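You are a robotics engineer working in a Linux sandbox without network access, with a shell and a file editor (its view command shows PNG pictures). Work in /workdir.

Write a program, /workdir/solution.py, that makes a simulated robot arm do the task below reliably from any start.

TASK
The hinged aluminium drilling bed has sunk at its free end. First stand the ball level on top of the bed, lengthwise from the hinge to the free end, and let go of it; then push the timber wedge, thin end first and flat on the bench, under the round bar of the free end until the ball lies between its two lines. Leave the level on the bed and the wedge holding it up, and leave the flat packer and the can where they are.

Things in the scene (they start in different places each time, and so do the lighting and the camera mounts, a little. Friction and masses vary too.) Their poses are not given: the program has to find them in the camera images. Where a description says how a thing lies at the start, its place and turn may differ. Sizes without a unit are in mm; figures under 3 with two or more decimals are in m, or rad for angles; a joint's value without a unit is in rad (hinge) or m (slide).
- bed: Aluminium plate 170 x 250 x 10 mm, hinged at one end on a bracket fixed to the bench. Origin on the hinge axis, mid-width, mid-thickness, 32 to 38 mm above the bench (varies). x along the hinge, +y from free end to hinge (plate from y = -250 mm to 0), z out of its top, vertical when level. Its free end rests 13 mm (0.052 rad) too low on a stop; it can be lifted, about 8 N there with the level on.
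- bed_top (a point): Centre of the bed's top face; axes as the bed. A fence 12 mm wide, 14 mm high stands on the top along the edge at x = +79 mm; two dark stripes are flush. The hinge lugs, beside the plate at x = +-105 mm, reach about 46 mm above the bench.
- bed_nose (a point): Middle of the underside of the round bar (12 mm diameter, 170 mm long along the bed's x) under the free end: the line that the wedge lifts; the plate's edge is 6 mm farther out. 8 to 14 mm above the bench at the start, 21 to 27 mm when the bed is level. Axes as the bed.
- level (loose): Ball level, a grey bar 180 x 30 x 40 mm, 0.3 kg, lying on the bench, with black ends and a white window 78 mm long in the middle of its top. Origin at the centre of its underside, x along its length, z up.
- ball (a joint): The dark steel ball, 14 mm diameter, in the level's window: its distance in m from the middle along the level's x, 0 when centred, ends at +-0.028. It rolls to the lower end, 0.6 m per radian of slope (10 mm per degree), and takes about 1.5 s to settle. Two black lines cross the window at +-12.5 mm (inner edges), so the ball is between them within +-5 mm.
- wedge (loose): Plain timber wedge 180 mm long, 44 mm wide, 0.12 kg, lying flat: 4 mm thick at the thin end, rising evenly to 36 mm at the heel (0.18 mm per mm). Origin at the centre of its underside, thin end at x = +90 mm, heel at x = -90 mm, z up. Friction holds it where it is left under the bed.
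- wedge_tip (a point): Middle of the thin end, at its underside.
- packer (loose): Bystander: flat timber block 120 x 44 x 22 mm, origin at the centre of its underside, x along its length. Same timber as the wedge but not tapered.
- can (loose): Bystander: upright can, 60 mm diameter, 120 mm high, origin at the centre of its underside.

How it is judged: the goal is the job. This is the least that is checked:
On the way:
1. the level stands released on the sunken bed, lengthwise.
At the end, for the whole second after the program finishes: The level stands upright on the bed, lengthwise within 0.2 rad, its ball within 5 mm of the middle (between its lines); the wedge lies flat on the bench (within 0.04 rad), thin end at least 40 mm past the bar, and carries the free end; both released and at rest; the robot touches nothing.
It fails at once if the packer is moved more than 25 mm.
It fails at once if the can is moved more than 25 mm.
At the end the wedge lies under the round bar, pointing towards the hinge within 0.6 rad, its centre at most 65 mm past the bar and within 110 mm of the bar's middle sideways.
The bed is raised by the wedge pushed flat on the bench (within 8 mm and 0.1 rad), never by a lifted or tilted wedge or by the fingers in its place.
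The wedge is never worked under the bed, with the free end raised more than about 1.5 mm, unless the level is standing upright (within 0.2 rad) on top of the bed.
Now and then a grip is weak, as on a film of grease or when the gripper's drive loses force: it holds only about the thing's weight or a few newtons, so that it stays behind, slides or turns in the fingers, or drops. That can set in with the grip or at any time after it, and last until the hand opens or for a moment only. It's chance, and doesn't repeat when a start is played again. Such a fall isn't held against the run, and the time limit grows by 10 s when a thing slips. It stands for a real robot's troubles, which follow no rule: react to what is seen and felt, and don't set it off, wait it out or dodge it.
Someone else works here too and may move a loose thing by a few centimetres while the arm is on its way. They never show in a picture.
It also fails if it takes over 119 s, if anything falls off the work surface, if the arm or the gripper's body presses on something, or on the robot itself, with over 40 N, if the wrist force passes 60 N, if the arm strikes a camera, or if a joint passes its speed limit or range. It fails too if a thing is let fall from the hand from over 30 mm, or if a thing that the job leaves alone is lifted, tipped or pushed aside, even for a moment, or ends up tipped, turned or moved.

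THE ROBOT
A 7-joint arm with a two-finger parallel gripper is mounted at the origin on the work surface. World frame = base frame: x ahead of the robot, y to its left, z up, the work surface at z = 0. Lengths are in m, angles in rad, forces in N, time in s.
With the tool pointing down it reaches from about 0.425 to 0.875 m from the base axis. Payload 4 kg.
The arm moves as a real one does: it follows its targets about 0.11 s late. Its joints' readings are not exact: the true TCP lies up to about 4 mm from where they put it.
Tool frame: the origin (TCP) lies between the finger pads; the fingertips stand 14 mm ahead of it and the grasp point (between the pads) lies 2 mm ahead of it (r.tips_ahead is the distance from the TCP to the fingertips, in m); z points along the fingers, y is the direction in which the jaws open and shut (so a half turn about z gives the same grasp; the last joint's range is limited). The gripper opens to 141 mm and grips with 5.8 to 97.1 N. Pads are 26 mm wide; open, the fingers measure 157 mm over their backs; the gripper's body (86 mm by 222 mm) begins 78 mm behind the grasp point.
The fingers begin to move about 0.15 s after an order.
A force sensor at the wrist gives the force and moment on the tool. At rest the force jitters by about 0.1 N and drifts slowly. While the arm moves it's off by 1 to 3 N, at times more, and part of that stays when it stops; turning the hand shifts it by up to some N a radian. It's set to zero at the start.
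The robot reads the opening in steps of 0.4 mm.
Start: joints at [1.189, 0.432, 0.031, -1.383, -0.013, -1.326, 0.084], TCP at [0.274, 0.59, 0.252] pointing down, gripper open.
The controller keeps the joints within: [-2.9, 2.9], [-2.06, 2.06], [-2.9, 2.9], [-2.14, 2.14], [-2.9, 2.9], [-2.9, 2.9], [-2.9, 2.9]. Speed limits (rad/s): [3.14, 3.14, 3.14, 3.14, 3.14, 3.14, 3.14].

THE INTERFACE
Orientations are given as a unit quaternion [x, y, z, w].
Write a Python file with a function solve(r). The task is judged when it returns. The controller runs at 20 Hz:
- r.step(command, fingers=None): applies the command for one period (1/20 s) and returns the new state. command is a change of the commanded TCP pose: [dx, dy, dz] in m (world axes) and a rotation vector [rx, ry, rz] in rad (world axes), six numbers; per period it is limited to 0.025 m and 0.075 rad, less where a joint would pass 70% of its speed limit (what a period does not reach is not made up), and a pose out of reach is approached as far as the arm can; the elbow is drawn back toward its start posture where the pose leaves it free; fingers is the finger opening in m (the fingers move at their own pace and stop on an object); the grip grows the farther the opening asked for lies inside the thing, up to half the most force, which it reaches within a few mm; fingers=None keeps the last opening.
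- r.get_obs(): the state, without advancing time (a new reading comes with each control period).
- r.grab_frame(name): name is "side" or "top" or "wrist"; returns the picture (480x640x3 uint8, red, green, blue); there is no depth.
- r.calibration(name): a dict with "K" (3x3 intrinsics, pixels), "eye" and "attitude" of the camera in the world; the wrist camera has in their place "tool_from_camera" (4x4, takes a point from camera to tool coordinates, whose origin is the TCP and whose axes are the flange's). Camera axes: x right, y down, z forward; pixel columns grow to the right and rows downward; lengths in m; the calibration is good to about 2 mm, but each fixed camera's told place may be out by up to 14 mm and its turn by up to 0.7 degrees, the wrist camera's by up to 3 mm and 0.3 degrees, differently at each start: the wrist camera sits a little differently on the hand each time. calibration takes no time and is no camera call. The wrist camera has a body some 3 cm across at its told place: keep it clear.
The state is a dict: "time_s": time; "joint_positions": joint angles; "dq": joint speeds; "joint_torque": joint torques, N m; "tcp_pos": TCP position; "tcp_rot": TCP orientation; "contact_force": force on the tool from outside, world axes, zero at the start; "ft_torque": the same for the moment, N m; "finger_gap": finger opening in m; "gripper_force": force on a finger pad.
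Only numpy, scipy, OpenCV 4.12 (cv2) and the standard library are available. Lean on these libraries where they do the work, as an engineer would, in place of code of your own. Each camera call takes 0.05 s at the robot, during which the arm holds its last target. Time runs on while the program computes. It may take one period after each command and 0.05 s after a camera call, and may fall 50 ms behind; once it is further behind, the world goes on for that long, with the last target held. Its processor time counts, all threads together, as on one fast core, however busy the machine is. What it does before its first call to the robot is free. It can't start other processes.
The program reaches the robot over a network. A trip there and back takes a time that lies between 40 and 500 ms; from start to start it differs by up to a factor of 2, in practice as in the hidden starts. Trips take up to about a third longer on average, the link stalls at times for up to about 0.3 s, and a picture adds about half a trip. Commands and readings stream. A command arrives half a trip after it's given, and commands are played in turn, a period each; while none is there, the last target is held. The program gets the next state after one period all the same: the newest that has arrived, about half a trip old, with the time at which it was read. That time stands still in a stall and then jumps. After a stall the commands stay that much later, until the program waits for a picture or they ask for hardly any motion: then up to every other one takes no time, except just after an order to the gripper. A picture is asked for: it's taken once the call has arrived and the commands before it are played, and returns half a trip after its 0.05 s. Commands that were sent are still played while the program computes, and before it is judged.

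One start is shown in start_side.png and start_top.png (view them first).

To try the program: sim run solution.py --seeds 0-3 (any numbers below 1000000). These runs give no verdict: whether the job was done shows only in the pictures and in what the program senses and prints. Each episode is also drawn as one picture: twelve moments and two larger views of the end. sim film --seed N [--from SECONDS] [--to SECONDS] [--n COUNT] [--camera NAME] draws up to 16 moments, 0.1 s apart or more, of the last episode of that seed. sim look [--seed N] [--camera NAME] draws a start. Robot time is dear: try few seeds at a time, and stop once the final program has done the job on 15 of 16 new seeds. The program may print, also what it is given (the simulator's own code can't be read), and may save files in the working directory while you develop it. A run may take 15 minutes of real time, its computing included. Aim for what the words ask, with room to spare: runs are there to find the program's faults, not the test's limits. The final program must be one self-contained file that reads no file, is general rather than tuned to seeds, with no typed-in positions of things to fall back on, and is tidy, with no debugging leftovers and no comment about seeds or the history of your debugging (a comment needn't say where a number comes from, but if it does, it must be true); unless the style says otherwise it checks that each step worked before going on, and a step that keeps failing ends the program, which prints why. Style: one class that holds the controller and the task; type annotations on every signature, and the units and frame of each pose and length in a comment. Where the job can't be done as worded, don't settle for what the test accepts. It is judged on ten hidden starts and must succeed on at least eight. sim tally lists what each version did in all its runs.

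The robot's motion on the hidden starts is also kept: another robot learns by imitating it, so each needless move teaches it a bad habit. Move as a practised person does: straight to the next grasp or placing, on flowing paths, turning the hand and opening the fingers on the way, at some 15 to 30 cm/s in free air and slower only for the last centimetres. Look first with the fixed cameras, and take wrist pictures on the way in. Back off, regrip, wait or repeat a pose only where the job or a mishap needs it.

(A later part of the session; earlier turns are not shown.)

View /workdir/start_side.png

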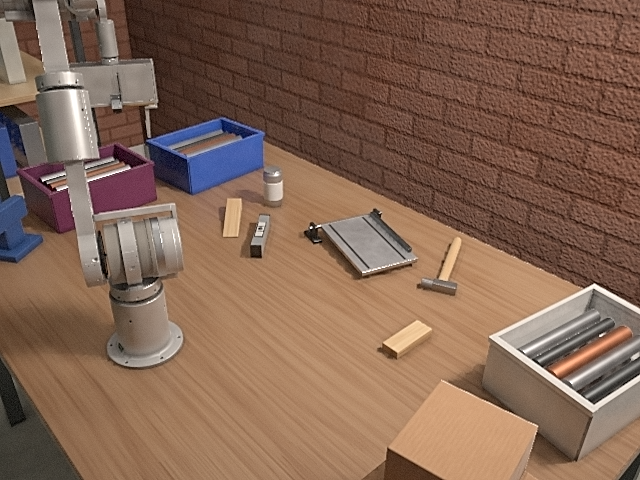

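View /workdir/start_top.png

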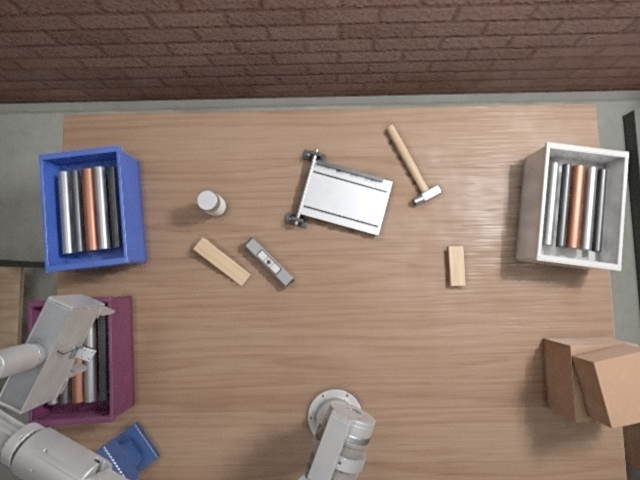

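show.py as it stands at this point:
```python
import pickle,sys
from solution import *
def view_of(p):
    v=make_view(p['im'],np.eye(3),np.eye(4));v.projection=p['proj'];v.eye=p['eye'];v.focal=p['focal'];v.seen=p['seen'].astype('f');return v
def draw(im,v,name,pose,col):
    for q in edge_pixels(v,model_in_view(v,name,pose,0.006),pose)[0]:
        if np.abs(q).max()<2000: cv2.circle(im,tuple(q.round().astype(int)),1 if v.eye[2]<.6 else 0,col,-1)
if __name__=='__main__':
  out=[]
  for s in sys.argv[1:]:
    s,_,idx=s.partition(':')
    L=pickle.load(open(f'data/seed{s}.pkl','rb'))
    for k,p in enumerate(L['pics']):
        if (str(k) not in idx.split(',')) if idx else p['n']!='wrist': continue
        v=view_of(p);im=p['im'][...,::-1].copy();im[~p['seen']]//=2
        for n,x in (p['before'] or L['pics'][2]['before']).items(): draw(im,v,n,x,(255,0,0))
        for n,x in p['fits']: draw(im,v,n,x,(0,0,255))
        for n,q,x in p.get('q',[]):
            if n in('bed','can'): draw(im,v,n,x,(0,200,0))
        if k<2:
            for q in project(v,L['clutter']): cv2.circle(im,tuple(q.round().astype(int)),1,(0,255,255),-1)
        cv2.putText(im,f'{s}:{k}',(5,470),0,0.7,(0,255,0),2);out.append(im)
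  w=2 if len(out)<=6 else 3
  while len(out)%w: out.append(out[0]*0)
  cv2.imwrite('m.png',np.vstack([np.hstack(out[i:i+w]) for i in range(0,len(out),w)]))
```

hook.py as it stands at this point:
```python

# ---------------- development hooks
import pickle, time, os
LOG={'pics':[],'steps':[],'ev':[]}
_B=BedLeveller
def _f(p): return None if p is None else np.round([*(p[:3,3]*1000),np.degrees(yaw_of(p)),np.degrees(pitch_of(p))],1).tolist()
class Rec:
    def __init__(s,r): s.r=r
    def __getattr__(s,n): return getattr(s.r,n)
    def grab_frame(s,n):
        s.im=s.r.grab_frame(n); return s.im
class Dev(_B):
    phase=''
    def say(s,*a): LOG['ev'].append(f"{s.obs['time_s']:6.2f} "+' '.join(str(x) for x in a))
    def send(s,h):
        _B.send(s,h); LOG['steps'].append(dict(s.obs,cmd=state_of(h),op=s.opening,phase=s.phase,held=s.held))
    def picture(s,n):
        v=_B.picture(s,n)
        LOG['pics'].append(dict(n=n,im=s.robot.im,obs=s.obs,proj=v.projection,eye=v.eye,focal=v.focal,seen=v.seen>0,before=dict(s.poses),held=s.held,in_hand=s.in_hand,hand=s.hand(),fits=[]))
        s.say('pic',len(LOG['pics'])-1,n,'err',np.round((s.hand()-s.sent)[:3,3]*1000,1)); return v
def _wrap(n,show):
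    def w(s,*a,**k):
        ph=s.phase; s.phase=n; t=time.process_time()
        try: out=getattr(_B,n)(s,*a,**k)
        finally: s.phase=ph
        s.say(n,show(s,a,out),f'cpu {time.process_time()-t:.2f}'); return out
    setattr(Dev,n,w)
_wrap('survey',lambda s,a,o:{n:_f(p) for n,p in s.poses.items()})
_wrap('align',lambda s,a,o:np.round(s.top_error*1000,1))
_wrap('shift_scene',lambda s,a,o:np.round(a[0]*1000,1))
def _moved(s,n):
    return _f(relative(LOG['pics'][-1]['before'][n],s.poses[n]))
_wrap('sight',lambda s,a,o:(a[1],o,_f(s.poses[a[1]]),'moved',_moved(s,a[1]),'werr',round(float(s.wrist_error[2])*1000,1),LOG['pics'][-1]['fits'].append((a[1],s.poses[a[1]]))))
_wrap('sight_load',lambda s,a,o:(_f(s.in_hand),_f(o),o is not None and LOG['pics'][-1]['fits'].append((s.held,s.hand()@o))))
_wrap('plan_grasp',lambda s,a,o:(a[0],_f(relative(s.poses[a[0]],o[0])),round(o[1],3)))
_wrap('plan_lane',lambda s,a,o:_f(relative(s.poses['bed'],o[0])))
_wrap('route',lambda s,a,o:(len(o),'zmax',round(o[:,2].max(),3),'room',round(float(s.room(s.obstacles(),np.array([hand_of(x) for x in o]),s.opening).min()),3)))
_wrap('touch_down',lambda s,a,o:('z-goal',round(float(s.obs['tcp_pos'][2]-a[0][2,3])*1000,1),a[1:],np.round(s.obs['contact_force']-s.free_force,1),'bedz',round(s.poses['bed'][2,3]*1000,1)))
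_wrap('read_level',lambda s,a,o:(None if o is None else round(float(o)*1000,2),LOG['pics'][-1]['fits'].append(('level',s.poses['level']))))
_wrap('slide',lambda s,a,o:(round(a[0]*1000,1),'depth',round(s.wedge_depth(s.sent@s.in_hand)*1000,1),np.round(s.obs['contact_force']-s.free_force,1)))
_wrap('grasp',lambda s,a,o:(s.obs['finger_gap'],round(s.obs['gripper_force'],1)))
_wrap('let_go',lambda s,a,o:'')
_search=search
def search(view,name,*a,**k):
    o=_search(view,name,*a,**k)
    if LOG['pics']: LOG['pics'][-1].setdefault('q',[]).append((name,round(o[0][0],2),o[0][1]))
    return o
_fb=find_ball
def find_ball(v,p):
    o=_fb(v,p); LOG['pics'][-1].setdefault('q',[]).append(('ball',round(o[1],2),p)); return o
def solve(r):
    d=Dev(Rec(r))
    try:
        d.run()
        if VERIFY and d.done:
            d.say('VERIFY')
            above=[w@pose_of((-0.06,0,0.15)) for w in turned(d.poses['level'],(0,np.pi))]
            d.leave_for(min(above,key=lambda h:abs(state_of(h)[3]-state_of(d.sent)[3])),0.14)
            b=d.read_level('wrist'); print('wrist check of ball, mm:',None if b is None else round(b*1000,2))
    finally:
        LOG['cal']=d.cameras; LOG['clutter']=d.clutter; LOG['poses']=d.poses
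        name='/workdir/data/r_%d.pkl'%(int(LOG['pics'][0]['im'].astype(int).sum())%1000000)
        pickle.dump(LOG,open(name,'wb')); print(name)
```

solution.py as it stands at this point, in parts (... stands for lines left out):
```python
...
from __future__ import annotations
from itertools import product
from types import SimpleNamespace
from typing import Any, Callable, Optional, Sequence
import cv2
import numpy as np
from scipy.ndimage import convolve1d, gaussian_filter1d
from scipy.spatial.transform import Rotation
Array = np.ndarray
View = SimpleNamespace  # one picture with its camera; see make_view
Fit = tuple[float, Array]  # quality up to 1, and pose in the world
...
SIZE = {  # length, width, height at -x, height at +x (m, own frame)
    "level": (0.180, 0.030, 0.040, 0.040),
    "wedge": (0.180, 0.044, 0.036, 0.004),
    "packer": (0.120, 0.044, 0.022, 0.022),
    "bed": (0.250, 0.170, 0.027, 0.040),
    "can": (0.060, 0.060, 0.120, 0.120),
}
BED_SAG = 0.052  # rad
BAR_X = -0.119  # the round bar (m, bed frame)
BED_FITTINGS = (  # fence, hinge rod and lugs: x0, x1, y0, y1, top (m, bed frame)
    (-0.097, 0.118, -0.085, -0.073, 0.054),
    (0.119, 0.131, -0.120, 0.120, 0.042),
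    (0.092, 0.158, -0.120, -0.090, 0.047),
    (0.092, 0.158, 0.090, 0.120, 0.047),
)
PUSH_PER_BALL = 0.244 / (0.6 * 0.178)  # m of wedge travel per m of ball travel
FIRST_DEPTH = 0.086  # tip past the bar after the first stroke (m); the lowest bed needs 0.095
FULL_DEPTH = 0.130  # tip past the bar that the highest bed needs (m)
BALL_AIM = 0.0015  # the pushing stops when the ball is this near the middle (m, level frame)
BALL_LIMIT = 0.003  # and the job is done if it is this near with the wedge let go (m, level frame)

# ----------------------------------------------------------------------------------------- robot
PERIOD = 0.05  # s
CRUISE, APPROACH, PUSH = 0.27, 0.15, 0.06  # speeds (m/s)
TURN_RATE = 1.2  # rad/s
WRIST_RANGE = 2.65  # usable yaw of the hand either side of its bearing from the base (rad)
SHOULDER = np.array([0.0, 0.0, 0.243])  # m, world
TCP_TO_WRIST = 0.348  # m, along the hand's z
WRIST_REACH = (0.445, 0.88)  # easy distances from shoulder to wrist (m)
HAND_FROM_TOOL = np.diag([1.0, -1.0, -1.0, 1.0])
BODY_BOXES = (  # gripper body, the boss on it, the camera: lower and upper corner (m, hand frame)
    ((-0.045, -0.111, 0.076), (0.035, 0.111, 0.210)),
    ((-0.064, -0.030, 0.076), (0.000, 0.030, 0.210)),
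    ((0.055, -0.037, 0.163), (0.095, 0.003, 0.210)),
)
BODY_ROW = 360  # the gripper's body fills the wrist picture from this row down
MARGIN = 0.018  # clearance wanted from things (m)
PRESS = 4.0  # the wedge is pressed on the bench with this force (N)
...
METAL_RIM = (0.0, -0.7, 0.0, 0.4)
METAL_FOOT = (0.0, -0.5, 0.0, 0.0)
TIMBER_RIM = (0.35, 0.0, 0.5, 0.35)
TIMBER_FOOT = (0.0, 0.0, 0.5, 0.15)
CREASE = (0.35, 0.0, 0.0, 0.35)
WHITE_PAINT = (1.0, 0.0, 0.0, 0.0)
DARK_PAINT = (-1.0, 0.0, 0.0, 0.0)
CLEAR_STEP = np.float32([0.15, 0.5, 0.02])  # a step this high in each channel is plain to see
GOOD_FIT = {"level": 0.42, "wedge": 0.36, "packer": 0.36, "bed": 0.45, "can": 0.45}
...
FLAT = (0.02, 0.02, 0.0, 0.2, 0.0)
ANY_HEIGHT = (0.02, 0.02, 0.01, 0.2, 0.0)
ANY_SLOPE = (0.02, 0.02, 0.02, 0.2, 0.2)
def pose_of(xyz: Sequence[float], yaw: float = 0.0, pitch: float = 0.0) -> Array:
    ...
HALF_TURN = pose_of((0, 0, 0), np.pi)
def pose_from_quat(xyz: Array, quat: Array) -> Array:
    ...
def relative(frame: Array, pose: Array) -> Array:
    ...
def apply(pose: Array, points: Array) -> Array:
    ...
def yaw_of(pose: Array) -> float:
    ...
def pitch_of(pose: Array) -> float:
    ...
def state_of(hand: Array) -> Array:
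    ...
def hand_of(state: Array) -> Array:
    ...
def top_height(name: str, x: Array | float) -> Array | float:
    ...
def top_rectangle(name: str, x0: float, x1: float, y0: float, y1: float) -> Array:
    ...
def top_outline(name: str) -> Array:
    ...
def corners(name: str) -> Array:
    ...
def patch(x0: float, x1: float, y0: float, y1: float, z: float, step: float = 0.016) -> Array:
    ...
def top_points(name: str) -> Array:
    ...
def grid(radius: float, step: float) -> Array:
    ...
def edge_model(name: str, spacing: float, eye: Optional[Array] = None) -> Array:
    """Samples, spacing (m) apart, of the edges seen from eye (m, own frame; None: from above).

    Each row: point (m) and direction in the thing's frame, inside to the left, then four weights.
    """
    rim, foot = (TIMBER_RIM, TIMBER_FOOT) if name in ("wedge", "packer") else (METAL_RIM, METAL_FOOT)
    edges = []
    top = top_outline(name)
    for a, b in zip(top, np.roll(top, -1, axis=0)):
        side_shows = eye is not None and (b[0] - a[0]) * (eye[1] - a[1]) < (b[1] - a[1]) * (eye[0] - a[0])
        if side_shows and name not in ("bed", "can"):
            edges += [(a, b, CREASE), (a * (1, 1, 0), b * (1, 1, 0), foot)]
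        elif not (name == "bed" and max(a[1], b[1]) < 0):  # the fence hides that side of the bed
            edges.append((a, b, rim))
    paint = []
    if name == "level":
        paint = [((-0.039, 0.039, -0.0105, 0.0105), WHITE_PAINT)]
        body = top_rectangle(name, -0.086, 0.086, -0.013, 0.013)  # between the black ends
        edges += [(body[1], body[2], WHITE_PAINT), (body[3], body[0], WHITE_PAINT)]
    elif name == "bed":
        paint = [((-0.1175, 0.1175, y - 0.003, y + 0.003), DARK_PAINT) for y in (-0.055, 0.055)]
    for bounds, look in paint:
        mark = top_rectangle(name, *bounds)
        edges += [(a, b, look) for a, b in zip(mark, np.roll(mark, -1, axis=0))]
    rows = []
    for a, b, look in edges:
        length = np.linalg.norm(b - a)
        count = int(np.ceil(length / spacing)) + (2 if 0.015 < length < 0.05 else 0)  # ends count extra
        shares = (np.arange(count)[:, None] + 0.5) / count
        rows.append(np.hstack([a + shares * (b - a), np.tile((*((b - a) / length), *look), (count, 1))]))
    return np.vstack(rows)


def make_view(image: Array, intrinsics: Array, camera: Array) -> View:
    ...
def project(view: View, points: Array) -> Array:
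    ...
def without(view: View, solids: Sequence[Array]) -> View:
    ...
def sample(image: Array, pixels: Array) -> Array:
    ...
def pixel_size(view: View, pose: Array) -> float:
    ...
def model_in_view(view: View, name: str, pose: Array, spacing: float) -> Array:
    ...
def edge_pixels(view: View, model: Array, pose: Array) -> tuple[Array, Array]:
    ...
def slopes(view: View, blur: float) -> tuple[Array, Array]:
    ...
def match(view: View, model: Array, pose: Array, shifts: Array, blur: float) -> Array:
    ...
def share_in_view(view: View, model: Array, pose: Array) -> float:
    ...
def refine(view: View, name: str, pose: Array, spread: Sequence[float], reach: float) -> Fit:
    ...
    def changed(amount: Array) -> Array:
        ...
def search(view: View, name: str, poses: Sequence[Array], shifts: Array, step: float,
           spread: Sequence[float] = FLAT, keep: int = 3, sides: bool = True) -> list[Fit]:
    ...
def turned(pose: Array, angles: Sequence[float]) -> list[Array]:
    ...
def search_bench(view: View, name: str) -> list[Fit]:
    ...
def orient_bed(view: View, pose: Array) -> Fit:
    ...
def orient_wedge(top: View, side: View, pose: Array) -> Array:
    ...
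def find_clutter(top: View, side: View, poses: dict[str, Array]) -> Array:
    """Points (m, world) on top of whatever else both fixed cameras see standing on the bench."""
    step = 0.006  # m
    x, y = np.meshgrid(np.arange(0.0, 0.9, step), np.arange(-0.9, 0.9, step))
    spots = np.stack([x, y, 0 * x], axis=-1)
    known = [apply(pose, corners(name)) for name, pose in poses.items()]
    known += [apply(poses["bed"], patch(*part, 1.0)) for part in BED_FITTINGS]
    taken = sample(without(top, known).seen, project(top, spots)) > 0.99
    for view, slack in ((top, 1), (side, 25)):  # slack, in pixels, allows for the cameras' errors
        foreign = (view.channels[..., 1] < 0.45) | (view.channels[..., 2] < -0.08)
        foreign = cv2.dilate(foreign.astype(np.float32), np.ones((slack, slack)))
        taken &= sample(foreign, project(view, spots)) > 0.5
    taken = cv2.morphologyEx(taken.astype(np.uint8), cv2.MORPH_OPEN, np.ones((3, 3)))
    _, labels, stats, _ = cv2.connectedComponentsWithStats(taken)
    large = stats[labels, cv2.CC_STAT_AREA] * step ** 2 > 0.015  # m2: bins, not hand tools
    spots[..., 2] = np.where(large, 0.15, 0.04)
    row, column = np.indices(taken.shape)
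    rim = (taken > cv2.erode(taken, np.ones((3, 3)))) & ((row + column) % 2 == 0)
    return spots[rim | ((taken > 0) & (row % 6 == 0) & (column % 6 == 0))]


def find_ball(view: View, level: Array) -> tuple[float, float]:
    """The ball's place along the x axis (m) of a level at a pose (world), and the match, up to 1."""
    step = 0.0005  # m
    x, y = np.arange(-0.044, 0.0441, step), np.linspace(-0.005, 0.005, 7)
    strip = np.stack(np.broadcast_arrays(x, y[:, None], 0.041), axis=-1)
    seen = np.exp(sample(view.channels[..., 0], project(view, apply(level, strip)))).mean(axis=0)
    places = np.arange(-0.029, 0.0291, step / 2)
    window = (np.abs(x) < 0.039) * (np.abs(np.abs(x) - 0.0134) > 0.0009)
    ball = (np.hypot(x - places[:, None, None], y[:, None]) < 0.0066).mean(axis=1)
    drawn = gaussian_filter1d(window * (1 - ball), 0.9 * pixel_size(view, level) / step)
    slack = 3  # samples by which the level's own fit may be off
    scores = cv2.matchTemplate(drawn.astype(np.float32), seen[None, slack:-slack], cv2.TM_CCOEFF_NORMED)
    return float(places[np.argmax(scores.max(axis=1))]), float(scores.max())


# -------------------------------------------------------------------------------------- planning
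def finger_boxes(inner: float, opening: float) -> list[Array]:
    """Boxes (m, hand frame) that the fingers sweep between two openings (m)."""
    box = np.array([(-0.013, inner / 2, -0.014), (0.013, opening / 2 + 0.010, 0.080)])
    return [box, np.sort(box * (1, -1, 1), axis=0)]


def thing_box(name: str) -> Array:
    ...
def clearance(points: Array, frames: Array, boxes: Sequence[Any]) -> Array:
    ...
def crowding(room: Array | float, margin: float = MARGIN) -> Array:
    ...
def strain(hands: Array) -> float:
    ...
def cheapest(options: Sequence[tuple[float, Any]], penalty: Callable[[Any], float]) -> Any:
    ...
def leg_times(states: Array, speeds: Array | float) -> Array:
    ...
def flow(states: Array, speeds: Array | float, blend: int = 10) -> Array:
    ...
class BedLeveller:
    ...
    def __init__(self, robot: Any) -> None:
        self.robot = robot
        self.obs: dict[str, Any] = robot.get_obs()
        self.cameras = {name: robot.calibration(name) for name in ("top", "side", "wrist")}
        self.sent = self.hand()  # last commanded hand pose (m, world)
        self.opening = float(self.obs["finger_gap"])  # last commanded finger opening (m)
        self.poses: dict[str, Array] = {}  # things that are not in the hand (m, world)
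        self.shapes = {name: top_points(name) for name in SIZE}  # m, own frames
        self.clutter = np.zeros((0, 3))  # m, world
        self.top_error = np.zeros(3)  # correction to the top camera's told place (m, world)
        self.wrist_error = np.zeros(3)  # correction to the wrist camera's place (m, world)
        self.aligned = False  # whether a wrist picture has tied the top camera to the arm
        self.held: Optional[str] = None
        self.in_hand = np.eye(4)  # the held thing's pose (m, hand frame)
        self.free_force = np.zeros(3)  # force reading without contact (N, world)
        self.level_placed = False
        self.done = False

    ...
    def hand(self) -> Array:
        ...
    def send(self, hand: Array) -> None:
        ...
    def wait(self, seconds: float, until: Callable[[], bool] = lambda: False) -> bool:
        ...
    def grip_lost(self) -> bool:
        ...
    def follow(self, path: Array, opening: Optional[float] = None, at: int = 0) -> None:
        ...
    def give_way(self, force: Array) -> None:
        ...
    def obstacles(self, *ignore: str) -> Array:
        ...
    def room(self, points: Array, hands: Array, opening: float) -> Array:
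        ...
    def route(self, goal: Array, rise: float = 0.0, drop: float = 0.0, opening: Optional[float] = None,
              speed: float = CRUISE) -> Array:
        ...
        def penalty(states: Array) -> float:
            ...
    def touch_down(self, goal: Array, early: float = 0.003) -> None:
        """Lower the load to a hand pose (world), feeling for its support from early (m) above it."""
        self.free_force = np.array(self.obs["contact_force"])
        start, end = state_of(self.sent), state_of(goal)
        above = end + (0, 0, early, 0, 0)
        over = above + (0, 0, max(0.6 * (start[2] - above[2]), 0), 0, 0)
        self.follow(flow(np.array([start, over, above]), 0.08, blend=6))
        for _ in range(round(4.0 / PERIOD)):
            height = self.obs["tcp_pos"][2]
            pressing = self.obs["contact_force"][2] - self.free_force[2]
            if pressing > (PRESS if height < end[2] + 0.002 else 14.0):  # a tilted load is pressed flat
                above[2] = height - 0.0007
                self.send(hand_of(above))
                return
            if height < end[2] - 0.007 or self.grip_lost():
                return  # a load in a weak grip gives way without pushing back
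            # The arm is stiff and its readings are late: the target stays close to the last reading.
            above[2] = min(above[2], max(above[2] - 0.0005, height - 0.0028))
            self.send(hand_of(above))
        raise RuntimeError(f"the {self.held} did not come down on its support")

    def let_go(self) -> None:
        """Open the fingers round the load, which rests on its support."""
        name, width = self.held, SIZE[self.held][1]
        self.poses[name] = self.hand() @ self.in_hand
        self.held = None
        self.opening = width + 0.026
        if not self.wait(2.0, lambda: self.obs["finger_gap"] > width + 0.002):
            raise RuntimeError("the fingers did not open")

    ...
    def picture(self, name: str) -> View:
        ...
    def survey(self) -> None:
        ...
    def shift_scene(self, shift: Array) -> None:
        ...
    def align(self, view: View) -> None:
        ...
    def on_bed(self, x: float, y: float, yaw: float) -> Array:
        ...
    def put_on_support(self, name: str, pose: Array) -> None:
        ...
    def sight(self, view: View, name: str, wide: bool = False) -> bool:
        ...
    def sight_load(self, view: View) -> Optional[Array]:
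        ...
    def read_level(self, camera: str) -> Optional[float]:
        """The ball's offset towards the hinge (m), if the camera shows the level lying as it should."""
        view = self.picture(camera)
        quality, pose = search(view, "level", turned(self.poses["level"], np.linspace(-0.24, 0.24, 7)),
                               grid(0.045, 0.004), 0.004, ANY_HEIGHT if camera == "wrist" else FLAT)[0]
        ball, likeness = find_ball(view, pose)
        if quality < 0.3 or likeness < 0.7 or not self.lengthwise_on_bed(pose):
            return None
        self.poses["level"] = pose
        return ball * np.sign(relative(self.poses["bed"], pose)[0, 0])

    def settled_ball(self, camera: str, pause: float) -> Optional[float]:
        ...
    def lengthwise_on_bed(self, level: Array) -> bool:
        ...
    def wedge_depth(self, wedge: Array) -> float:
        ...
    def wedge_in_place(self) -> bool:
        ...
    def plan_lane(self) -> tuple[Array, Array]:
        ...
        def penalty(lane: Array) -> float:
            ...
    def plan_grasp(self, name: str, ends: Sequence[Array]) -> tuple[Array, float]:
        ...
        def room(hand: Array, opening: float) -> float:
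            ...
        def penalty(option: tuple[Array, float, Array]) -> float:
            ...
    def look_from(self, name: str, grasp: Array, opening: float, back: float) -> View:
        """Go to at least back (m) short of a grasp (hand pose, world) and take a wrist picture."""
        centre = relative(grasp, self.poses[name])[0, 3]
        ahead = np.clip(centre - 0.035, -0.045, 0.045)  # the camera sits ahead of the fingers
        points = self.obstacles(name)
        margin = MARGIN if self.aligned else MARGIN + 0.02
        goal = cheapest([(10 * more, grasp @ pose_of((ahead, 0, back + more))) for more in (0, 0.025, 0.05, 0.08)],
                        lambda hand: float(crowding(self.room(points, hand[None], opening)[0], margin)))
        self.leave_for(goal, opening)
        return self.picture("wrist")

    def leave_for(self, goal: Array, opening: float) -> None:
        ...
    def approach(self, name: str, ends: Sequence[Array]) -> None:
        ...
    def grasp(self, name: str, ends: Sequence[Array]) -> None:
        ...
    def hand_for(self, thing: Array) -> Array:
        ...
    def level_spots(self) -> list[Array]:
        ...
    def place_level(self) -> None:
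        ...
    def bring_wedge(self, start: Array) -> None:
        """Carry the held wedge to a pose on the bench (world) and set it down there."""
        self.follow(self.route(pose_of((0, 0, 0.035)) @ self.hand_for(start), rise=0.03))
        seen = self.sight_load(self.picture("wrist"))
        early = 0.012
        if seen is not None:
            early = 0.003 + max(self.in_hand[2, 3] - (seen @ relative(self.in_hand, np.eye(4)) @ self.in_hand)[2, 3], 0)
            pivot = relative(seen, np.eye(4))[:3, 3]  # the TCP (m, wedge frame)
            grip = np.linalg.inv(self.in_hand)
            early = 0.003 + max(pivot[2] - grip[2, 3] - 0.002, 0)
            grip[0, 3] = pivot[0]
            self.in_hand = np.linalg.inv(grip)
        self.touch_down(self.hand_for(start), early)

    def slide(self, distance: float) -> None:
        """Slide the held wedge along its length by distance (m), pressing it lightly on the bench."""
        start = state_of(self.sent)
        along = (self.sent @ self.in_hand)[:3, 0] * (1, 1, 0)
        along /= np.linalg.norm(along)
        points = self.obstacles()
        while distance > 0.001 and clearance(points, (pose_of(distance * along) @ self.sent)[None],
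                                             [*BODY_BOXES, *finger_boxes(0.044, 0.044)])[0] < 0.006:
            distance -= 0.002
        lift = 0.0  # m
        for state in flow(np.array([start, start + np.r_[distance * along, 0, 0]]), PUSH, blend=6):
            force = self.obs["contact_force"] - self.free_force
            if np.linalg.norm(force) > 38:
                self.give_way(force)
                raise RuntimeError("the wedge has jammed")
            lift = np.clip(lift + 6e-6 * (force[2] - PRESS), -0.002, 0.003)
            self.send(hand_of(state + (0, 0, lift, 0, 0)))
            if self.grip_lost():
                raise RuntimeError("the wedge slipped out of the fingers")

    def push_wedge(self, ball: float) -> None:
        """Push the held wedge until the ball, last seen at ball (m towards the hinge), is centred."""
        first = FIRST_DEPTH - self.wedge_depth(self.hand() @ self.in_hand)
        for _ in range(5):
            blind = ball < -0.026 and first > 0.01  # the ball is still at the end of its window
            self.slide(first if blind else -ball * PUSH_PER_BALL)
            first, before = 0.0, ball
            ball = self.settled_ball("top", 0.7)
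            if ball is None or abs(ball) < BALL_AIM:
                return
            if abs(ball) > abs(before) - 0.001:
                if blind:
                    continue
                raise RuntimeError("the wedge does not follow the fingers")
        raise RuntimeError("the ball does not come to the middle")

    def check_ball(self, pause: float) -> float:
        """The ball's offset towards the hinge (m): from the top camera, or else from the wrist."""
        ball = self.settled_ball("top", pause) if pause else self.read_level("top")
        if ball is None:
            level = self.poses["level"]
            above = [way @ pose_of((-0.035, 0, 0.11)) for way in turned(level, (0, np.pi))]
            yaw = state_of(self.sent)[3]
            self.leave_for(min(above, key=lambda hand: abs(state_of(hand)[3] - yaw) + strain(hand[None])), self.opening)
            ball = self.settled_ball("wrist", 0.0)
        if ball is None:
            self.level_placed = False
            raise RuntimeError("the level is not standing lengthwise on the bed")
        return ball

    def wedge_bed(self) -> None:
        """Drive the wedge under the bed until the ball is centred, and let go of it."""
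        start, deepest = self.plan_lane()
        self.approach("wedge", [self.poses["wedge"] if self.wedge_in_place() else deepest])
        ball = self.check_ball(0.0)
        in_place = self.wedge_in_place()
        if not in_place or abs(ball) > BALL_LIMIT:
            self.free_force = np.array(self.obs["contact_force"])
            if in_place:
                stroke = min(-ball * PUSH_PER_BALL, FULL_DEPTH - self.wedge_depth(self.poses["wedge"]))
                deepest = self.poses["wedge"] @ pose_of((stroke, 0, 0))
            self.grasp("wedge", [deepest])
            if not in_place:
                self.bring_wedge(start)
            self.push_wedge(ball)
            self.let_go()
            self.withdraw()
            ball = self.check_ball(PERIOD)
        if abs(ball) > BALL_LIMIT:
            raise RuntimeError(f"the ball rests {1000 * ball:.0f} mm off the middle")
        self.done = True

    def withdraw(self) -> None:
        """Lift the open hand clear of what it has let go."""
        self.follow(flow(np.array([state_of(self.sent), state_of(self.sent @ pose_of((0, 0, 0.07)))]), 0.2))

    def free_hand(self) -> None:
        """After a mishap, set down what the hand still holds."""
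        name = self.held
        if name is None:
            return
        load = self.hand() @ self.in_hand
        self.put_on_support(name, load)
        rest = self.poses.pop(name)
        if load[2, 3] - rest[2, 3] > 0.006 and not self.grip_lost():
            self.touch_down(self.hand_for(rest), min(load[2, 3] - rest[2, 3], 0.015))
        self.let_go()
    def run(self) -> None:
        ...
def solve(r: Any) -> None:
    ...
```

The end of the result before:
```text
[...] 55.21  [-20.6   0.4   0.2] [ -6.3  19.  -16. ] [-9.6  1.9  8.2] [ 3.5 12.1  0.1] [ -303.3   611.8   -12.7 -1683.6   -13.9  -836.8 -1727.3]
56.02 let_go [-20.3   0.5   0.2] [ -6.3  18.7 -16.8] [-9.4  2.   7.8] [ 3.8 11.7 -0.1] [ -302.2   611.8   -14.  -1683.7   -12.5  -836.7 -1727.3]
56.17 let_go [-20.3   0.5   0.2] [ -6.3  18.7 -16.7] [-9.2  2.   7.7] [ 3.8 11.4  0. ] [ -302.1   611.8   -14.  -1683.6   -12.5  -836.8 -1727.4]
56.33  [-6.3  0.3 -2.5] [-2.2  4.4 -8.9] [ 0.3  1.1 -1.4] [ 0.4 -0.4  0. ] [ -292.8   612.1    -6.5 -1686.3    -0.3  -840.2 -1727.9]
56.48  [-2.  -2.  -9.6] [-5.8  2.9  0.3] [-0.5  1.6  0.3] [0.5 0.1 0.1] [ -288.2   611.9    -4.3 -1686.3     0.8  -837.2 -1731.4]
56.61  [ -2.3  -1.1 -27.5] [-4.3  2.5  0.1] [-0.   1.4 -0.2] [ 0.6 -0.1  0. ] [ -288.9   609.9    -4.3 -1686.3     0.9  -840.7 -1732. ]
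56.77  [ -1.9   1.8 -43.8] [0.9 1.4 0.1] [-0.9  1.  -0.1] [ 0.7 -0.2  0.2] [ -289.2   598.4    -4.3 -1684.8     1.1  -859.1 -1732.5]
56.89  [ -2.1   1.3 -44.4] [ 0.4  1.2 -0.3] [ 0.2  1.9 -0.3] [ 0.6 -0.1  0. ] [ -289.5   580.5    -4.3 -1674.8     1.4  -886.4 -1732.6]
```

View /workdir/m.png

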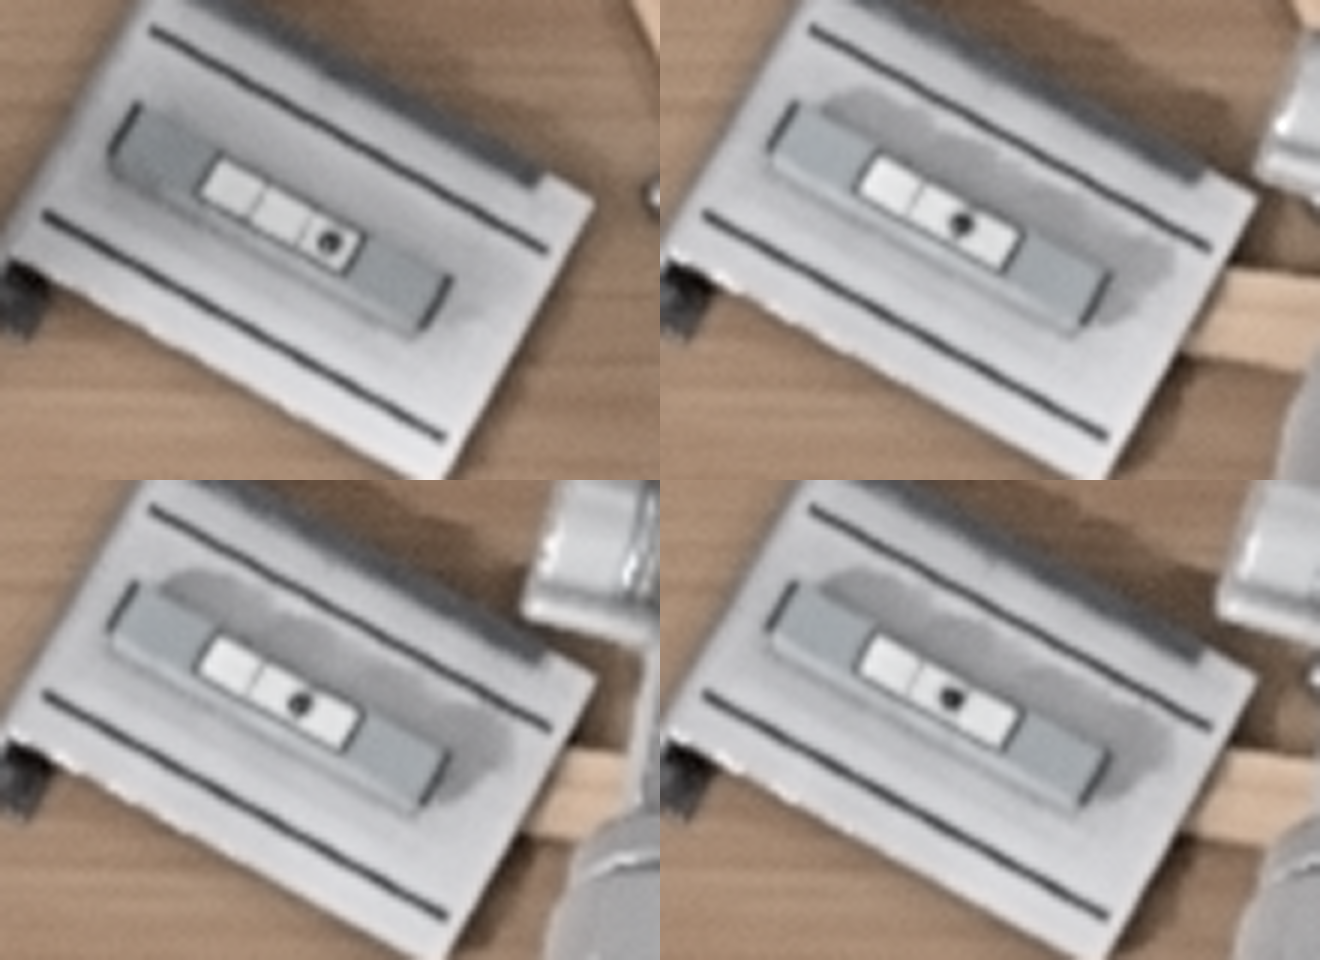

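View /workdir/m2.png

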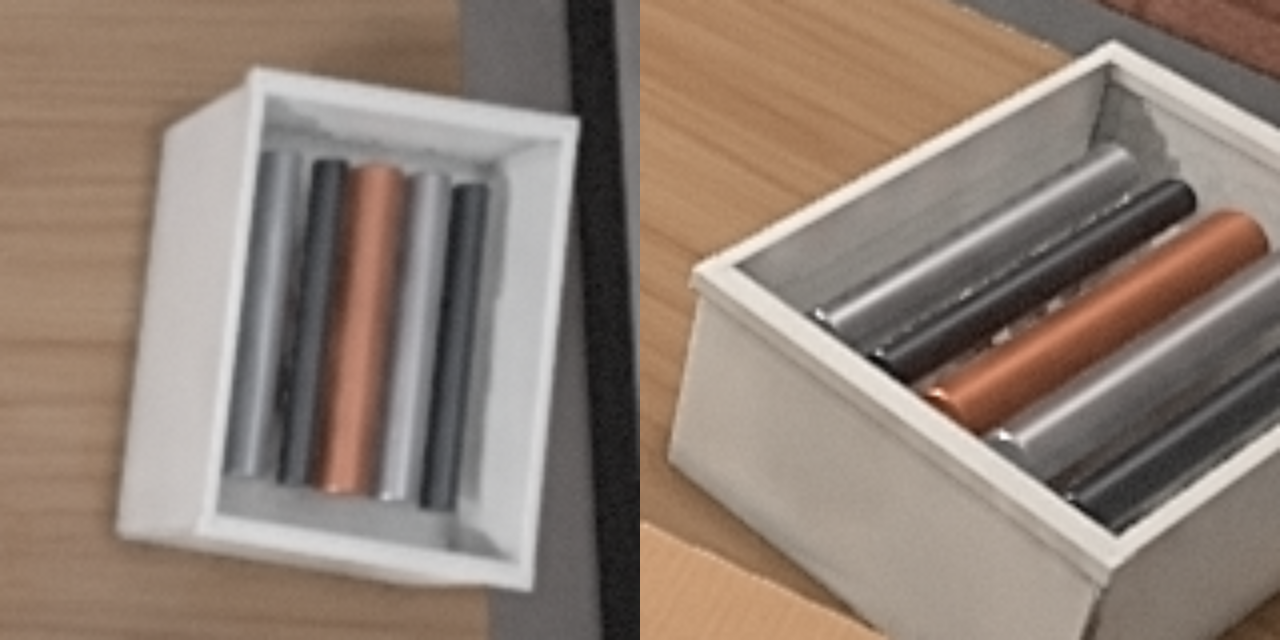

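```bash
cd /workdir; cat > ed1.py <<'E'
import re
s=open('solution.py').read()
def rep(a,b):
    global s
    assert s.count(a)==1,(s.count(a),a); s=s.replace(a,b)
def between(a,b,new):
    global s
    i=s.index(a); j=s.index(b,i); s=s[:i]+new+s[j:]
rep("for y in (-0.055, 0.055)]","for y in (-0.050, 0.060)]")
rep('''    top = top_outline(name)
    for a, b in zip(top, np.roll(top, -1, axis=0)):''','''    top = top_outline(name)
    if name == "can":
        top[:, :2] *= 0.9  # its lid is narrower than its body
    elif name == "bed":
        top[1:3] += (0.005, 0, -0.003)  # the hinge rod shows beyond the plate
    for a, b in zip(top, np.roll(top, -1, axis=0)):''')
rep("np.where(large, 0.15, 0.04)","np.where(large, 0.135, 0.04)")
rep("centre - 0.035, -0.045, 0.045","centre - 0.046, -0.045, 0.045")
between("def find_ball(","# -------------------------------------------------------------------------------------- planning",'''def level_top(view: View, level: Array, reach: float, step: float) -> Array:
    """Brightness, in cells of step (m), over the top of a level at a pose (world) and reach (m) round it."""
    x, y = (step * np.arange(-n, n + 1) for n in (round((0.089 + reach) / step), round((0.014 + reach) / step)))
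    cells = np.stack(np.broadcast_arrays(x, y[:, None], 0.0405), axis=-1)
    return np.exp(sample(view.channels[..., 0], project(view, apply(level, cells))))


def find_ball(view: View, level: Array) -> tuple[float, Array, float]:
    """Match a drawing of the level's top near a pose (world).

    Returns the likeness, up to 1, the level's pose (world) and the ball's x (m, level frame).
    """
    step = 0.0005  # m
    x, y = np.meshgrid(step * np.arange(-178, 179), step * np.arange(-28, 29))  # m, level frame
    drawing = np.full(x.shape, 0.55, np.float32)
    drawing[(abs(x) > 0.086) | (abs(x) < 0.0425) & (abs(y) < 0.0125)] = 0.15  # ends, window frame
    drawing[(abs(x) < 0.039) & (abs(y) < 0.0105) & (abs(abs(x) - 0.0134) > 0.0009)] = 1.0
    blur = 0.8 * pixel_size(view, level) / step
    for reach, turn, thin in ((0.048, 0.24, 3), (0.003, 0.045, 1)):
        template = cv2.GaussianBlur(drawing, (0, 0), blur)[1::thin, 1::thin] if thin > 1 else cv2.GaussianBlur(drawing, (0, 0), blur)
        tries = []
        for pose in turned(level, np.linspace(-turn, turn, 7)):
            scores = cv2.matchTemplate(level_top(view, pose, reach, thin * step), template, cv2.TM_CCOEFF_NORMED)
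            _, likeness, _, cell = cv2.minMaxLoc(scores)
            shift = (cell - (np.array(scores.shape[::-1]) - 1) / 2) * thin * step
            tries.append((likeness, pose @ pose_of((*shift, 0))))
        level = max(tries, key=lambda fit: fit[0])[1]
    strip = np.s_[18:39, 90:267]  # the middle of the window, with its frame
    places = np.arange(-0.029, 0.0291, step / 2)
    ball = (np.hypot(x[strip] - places[:, None, None], y[strip]) < 0.0066).mean(axis=1)
    profiles = gaussian_filter1d(drawing[strip][0] * (1 - ball) + 0.15 * ball, blur).astype(np.float32)
    seen = level_top(view, level, 0.0, step)[strip].mean(axis=0)
    scores = cv2.matchTemplate(profiles, seen[None, 2:-2], cv2.TM_CCOEFF_NORMED).max(axis=1)
    return float(scores.max()), level, float(places[np.argmax(scores)])


''')
rep('''        template = cv2.GaussianBlur(drawing, (0, 0), blur)[1::thin, 1::thin] if thin > 1 else cv2.GaussianBlur(drawing, (0, 0), blur)
''','''        template = cv2.GaussianBlur(drawing, (0, 0), blur)[::thin, ::thin]
''')
rep("((0.048, 0.24, 3), (0.003, 0.045, 1))","((0.048, 0.24, 2), (0.003, 0.045, 1))")
between('''        view = self.picture(camera)
        quality, pose = search(view, "level"''','''            return None
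        self.poses["level"] = pose''','''        likeness, pose, ball = find_ball(self.picture(camera), self.poses["level"])
        if likeness < 0.85 or not self.lengthwise_on_bed(pose):
''')
rep('''        self.level_placed = False
        self.done''','''        self.level_placed = False
        self.ball: Optional[float] = None  # last reading, if still true (m towards the hinge)
        self.done''')
rep("above[2] = height - 0.0007","above[2] = height - 0.0003")
rep("height < end[2] - 0.007","height < end[2] - 0.005")
between('''        name, width = self.held, SIZE[self.held][1]
        self.poses[name]''','''        if not self.wait(2.0''','''        name, width, hand = self.held, SIZE[self.held][1], self.hand()
        self.poses[name] = hand @ self.in_hand
        self.held = None
        # A push leaves the arm sprung: its target comes back first, or the hand would jump forward.
        target = state_of(self.sent)
        if np.linalg.norm(hand[:2, 3] - target[:2]) > 0.004:
            self.follow(flow(np.array([target, [*hand[:2, 3], *target[2:]]]), 0.15, blend=2))
        self.opening = width + 0.026
''')
between('''            early = 0.003 + max(self.in_hand[2, 3]''','''            pivot = relative''','')
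between("    def slide(self","    def withdraw(",'''    def slide(self, distance: float) -> None:
        """Slide the held wedge along its length by distance (m), pressing it lightly on the bench.

        The arm yields sideways under the push, so the target runs on until the hand itself is there.
        """
        start, target = self.hand(), state_of(self.sent)
        along = np.sign(distance) * (start @ self.in_hand)[:3, 0] * (1, 1, 0)
        along /= np.linalg.norm(along)
        travels = np.arange(0, abs(distance), 0.001)
        hands = np.array([pose_of(travel * along) @ start for travel in travels])
        room = clearance(self.obstacles(), hands, [*BODY_BOXES, *finger_boxes(0.044, 0.044)])
        travel = travels[np.logical_and.accumulate(room >= min(0.006, room[0]))][-1]
        speed, height = 0.0, target[2]
        for _ in range(round(8.0 / PERIOD)):
            left = travel - (self.obs["tcp_pos"] - start[:3, 3]) @ along
            if left < 0.003:
                return
            force = self.obs["contact_force"] - self.free_force
            if np.linalg.norm(force) > 38 or np.linalg.norm(target[:3] - self.obs["tcp_pos"]) > 0.08:
                break
            speed = min(speed + 0.015, PUSH, max(left / 0.75, 0.01))
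            target[:3] += PERIOD * speed * along
            target[2] = np.clip(target[2] + 6e-6 * (force[2] - PRESS), height - 0.002, height + 0.003)
            self.send(hand_of(target))
            if self.grip_lost():
                raise RuntimeError("the wedge slipped out of the fingers")
        raise RuntimeError("the wedge has jammed")

    def push_wedge(self) -> None:
        """Push the held wedge until the ball is centred, or can no longer be seen."""
        for _ in range(5):
            before, self.ball = self.ball, None
            first = FIRST_DEPTH - self.wedge_depth(self.hand() @ self.in_hand)
            self.slide(first if before < -BALL_END and first > 0.01 else -before * PUSH_PER_BALL)
            self.ball = self.settled_ball("top", 0.7)
            if self.ball is None or abs(self.ball) < BALL_AIM:
                return
            if self.ball < -BALL_END or abs(self.ball - before) < 0.0007:
                depth = FULL_DEPTH - 0.018 + self.ball * PUSH_PER_BALL  # as the ball tells it (m)
                self.in_hand = self.in_hand @ pose_of((depth - self.wedge_depth(self.hand() @ self.in_hand), 0, 0))
                raise RuntimeError("the wedge does not follow the fingers")
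        raise RuntimeError("the ball does not come to the middle")

    def visit_ball(self) -> None:
        """Read the ball with the wrist camera, for when the top camera cannot."""
        above = [way @ pose_of((-0.046, 0, 0.11)) for way in turned(self.poses["level"], (0, np.pi))]
        yaw = state_of(self.sent)[3]
        self.leave_for(min(above, key=lambda hand: abs(state_of(hand)[3] - yaw) + strain(hand[None])), self.opening)
        self.ball = self.settled_ball("wrist", 0.0)
        if self.ball is None:
            self.level_placed = False
            raise RuntimeError("the level is not standing lengthwise on the bed")

    def wedge_bed(self) -> None:
        """Drive the wedge under the bed until the ball is centred, and let go of it."""
        start, deepest = self.plan_lane()
        self.approach("wedge", [self.poses["wedge"] if self.wedge_in_place() else deepest])
        if self.ball is None:
            self.ball = self.read_level("top")
        if self.ball is None:
            self.visit_ball()
            return
        in_place = self.wedge_in_place()
        if not in_place or abs(self.ball) > BALL_LIMIT:
            self.free_force = np.array(self.obs["contact_force"])
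            if in_place:
                stroke = min(-self.ball * PUSH_PER_BALL, FULL_DEPTH - self.wedge_depth(self.poses["wedge"]))
                deepest = self.poses["wedge"] @ pose_of((stroke, 0, 0))
            self.grasp("wedge", [deepest])
            if not in_place:
                self.bring_wedge(start)
            self.push_wedge()
            self.let_go()
            self.withdraw()
            self.ball = self.settled_ball("top", 0.0)
            if self.ball is None:
                self.visit_ball()
        if abs(self.ball) > BALL_LIMIT:
            raise RuntimeError(f"the ball rests {1000 * self.ball:.0f} mm off the middle")
        self.done = True

''')
rep('''BALL_AIM =''','''BALL_END = 0.026  # beyond this the ball may be resting at the end of its window (m, level frame)
BALL_AIM =''')
open('solution.py','w').write(s)
h=open('hook.py').read()
h=h.replace("round(o[1],2),p)); return o","round(o[0],2),p)); return o").replace("s.wedge_depth(s.sent@s.in_hand)","s.wedge_depth(s.hand()@s.in_hand)")
open('hook.py','w').write(h)
E
python3 ed1.py; python3 - <<'E'
import pickle,time
from solution import *
from show import view_of
L=pickle.load(open('data/seed0.pkl','rb'))
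lv=L['pics'][5]['before']['level']
for k,p in enumerate(L['pics']):
    if any(q[0]=='ball' for q in p.get('q',[])):
        v=view_of(p);t=time.time();a,b,c=find_ball(v,lv);print(k,p['n'],round(a,3),np.round(relative(lv,b)[:2,3]*1000,1),round(yaw_of(relative(lv,b)),3),round(c*1000,2),round(time.time()-t,3))
p=L['pics'][3];v=without(view_of(p),[apply(p['hand']@p['in_hand'],corners('level'))])
q,b=search(v,'bed',[p['before']['bed']],grid(.033,.003),.003,(0.005, 0.01, 0.005, 0.03, 0))[0];print(q,relative(p['before']['bed'],b)[:3,3]*1000)
p=L['pics'][4];print(search(view_of(p),'can',[p['before']['can']],grid(.04,.004),.004)[0],p['before']['can'][:3,3])
E
```

```text
5 top 0.989 [ 4.5 -0.5] 0.0 -28.0 0.125
7 top 0.991 [5. 0.] -0.015 -28.5 0.123
8 top 0.991 [5. 0.] -0.015 -28.5 0.121
9 top 0.991 [5. 0.] -0.015 -28.5 0.119
10 top 0.991 [5. 0.] -0.015 -28.25 0.121
11 wrist 0.941 [ 0.5 -0.5] 0.0 -28.5 0.118
12 wrist 0.937 [ 0.  -0.5] 0.0 -28.5 0.12
15 top 0.99 [5. 0.] -0.015 -28.25 0.122
17 top 0.986 [ 6.  -0.5] -0.015 -13.5 0.122
18 top 0.988 [ 6.  -0.5] -0.015 -12.75 0.125
19 top 0.989 [ 6. -1.] 0.0 -12.75 0.123
20 top 0.989 [ 6. -1.] 0.0 -12.75 0.159
21 wrist 0.891 [ 0.5 -0.5] 0.0 -13.0 0.176
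22 wrist 0.893 [ 0.5 -0.5] 0.0 -13.0 0.165
24 top 0.991 [ 6.  -0.5] -0.015 -12.75 0.134
25 wrist 0.864 [ 0.5 -2. ] 0.0 -13.5 0.119
26 wrist 0.894 [ 1.5 -0.5] 0.0 -13.0 0.114
27 top 0.983 [ 7. -1.] 0.0 -11.25 0.122
28 top 0.983 [ 7. -1.] 0.0 -10.75 0.155
29 top 0.988 [ 6.5 -1. ] 0.0 -10.0 0.157
30 top 0.988 [ 6.5 -1. ] 0.0 -10.0 0.114
31 wrist 0.884 [ 1.5 -0.5] 0.0 -10.25 0.114
32 wrist 0.882 [ 1.5 -0.5] 0.0 -10.25 0.119
34 top 0.99 [ 7. -1.] 0.0 -10.0 0.152
35 wrist 0.86 [ 1. -2.] 0.0 -10.75 0.126
36 wrist 0.883 [ 1.5 -0.5] 0.0 -10.25 0.115
37 top 0.981 [ 7. -1.] 0.0 -10.5 0.119
38 top 0.98 [ 7. -1.] 0.0 -10.5 0.118
39 top 0.987 [ 7. -1.] 0.0 -9.5 0.114
40 top 0.986 [ 7. -1.] 0.0 -9.5 0.113
41 wrist 0.881 [ 1.5 -0.5] 0.0 -9.5 0.11
42 wrist 0.881 [ 1.5 -0.5] 0.0 -9.5 0.11
44 top 0.987 [ 7. -1.] 0.0 -9.5 0.111
45 wrist 0.849 [ 1.  -2.5] 0.0 -10.0 0.113
46 wrist 0.88 [ 1.5 -0.5] 0.0 -9.5 0.112
47 top 0.981 [ 7. -1.] 0.0 -8.5 0.114
48 top 0.979 [ 7. -1.] 0.0 -8.5 0.111
49 top 0.984 [ 7. -1.] 0.0 -7.25 0.111
50 top 0.984 [ 7. -1.] 0.0 -7.25 0.112
51 wrist 0.879 [ 1.5 -0.5] 0.0 -7.25 0.109
52 wrist 0.882 [ 1.5 -0.5] 0.0 -7.25 0.107
0.8556458950042725 [-0.7577139  -8.06539599 -3.78068788]
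(0.7579255104064941, array([[ 0.99937649,  0.03530753,  0.        ,  0.55539989],
       [-0.03530753,  0.99937649,  0.        ,  0.23977554],
       [ 0.        ,  0.        ,  1.        ,  0.        ],
       [ 0.        ,  0.        ,  0.        ,  1.        ]])) [0.56193693 0.24184011 0.        ]
```

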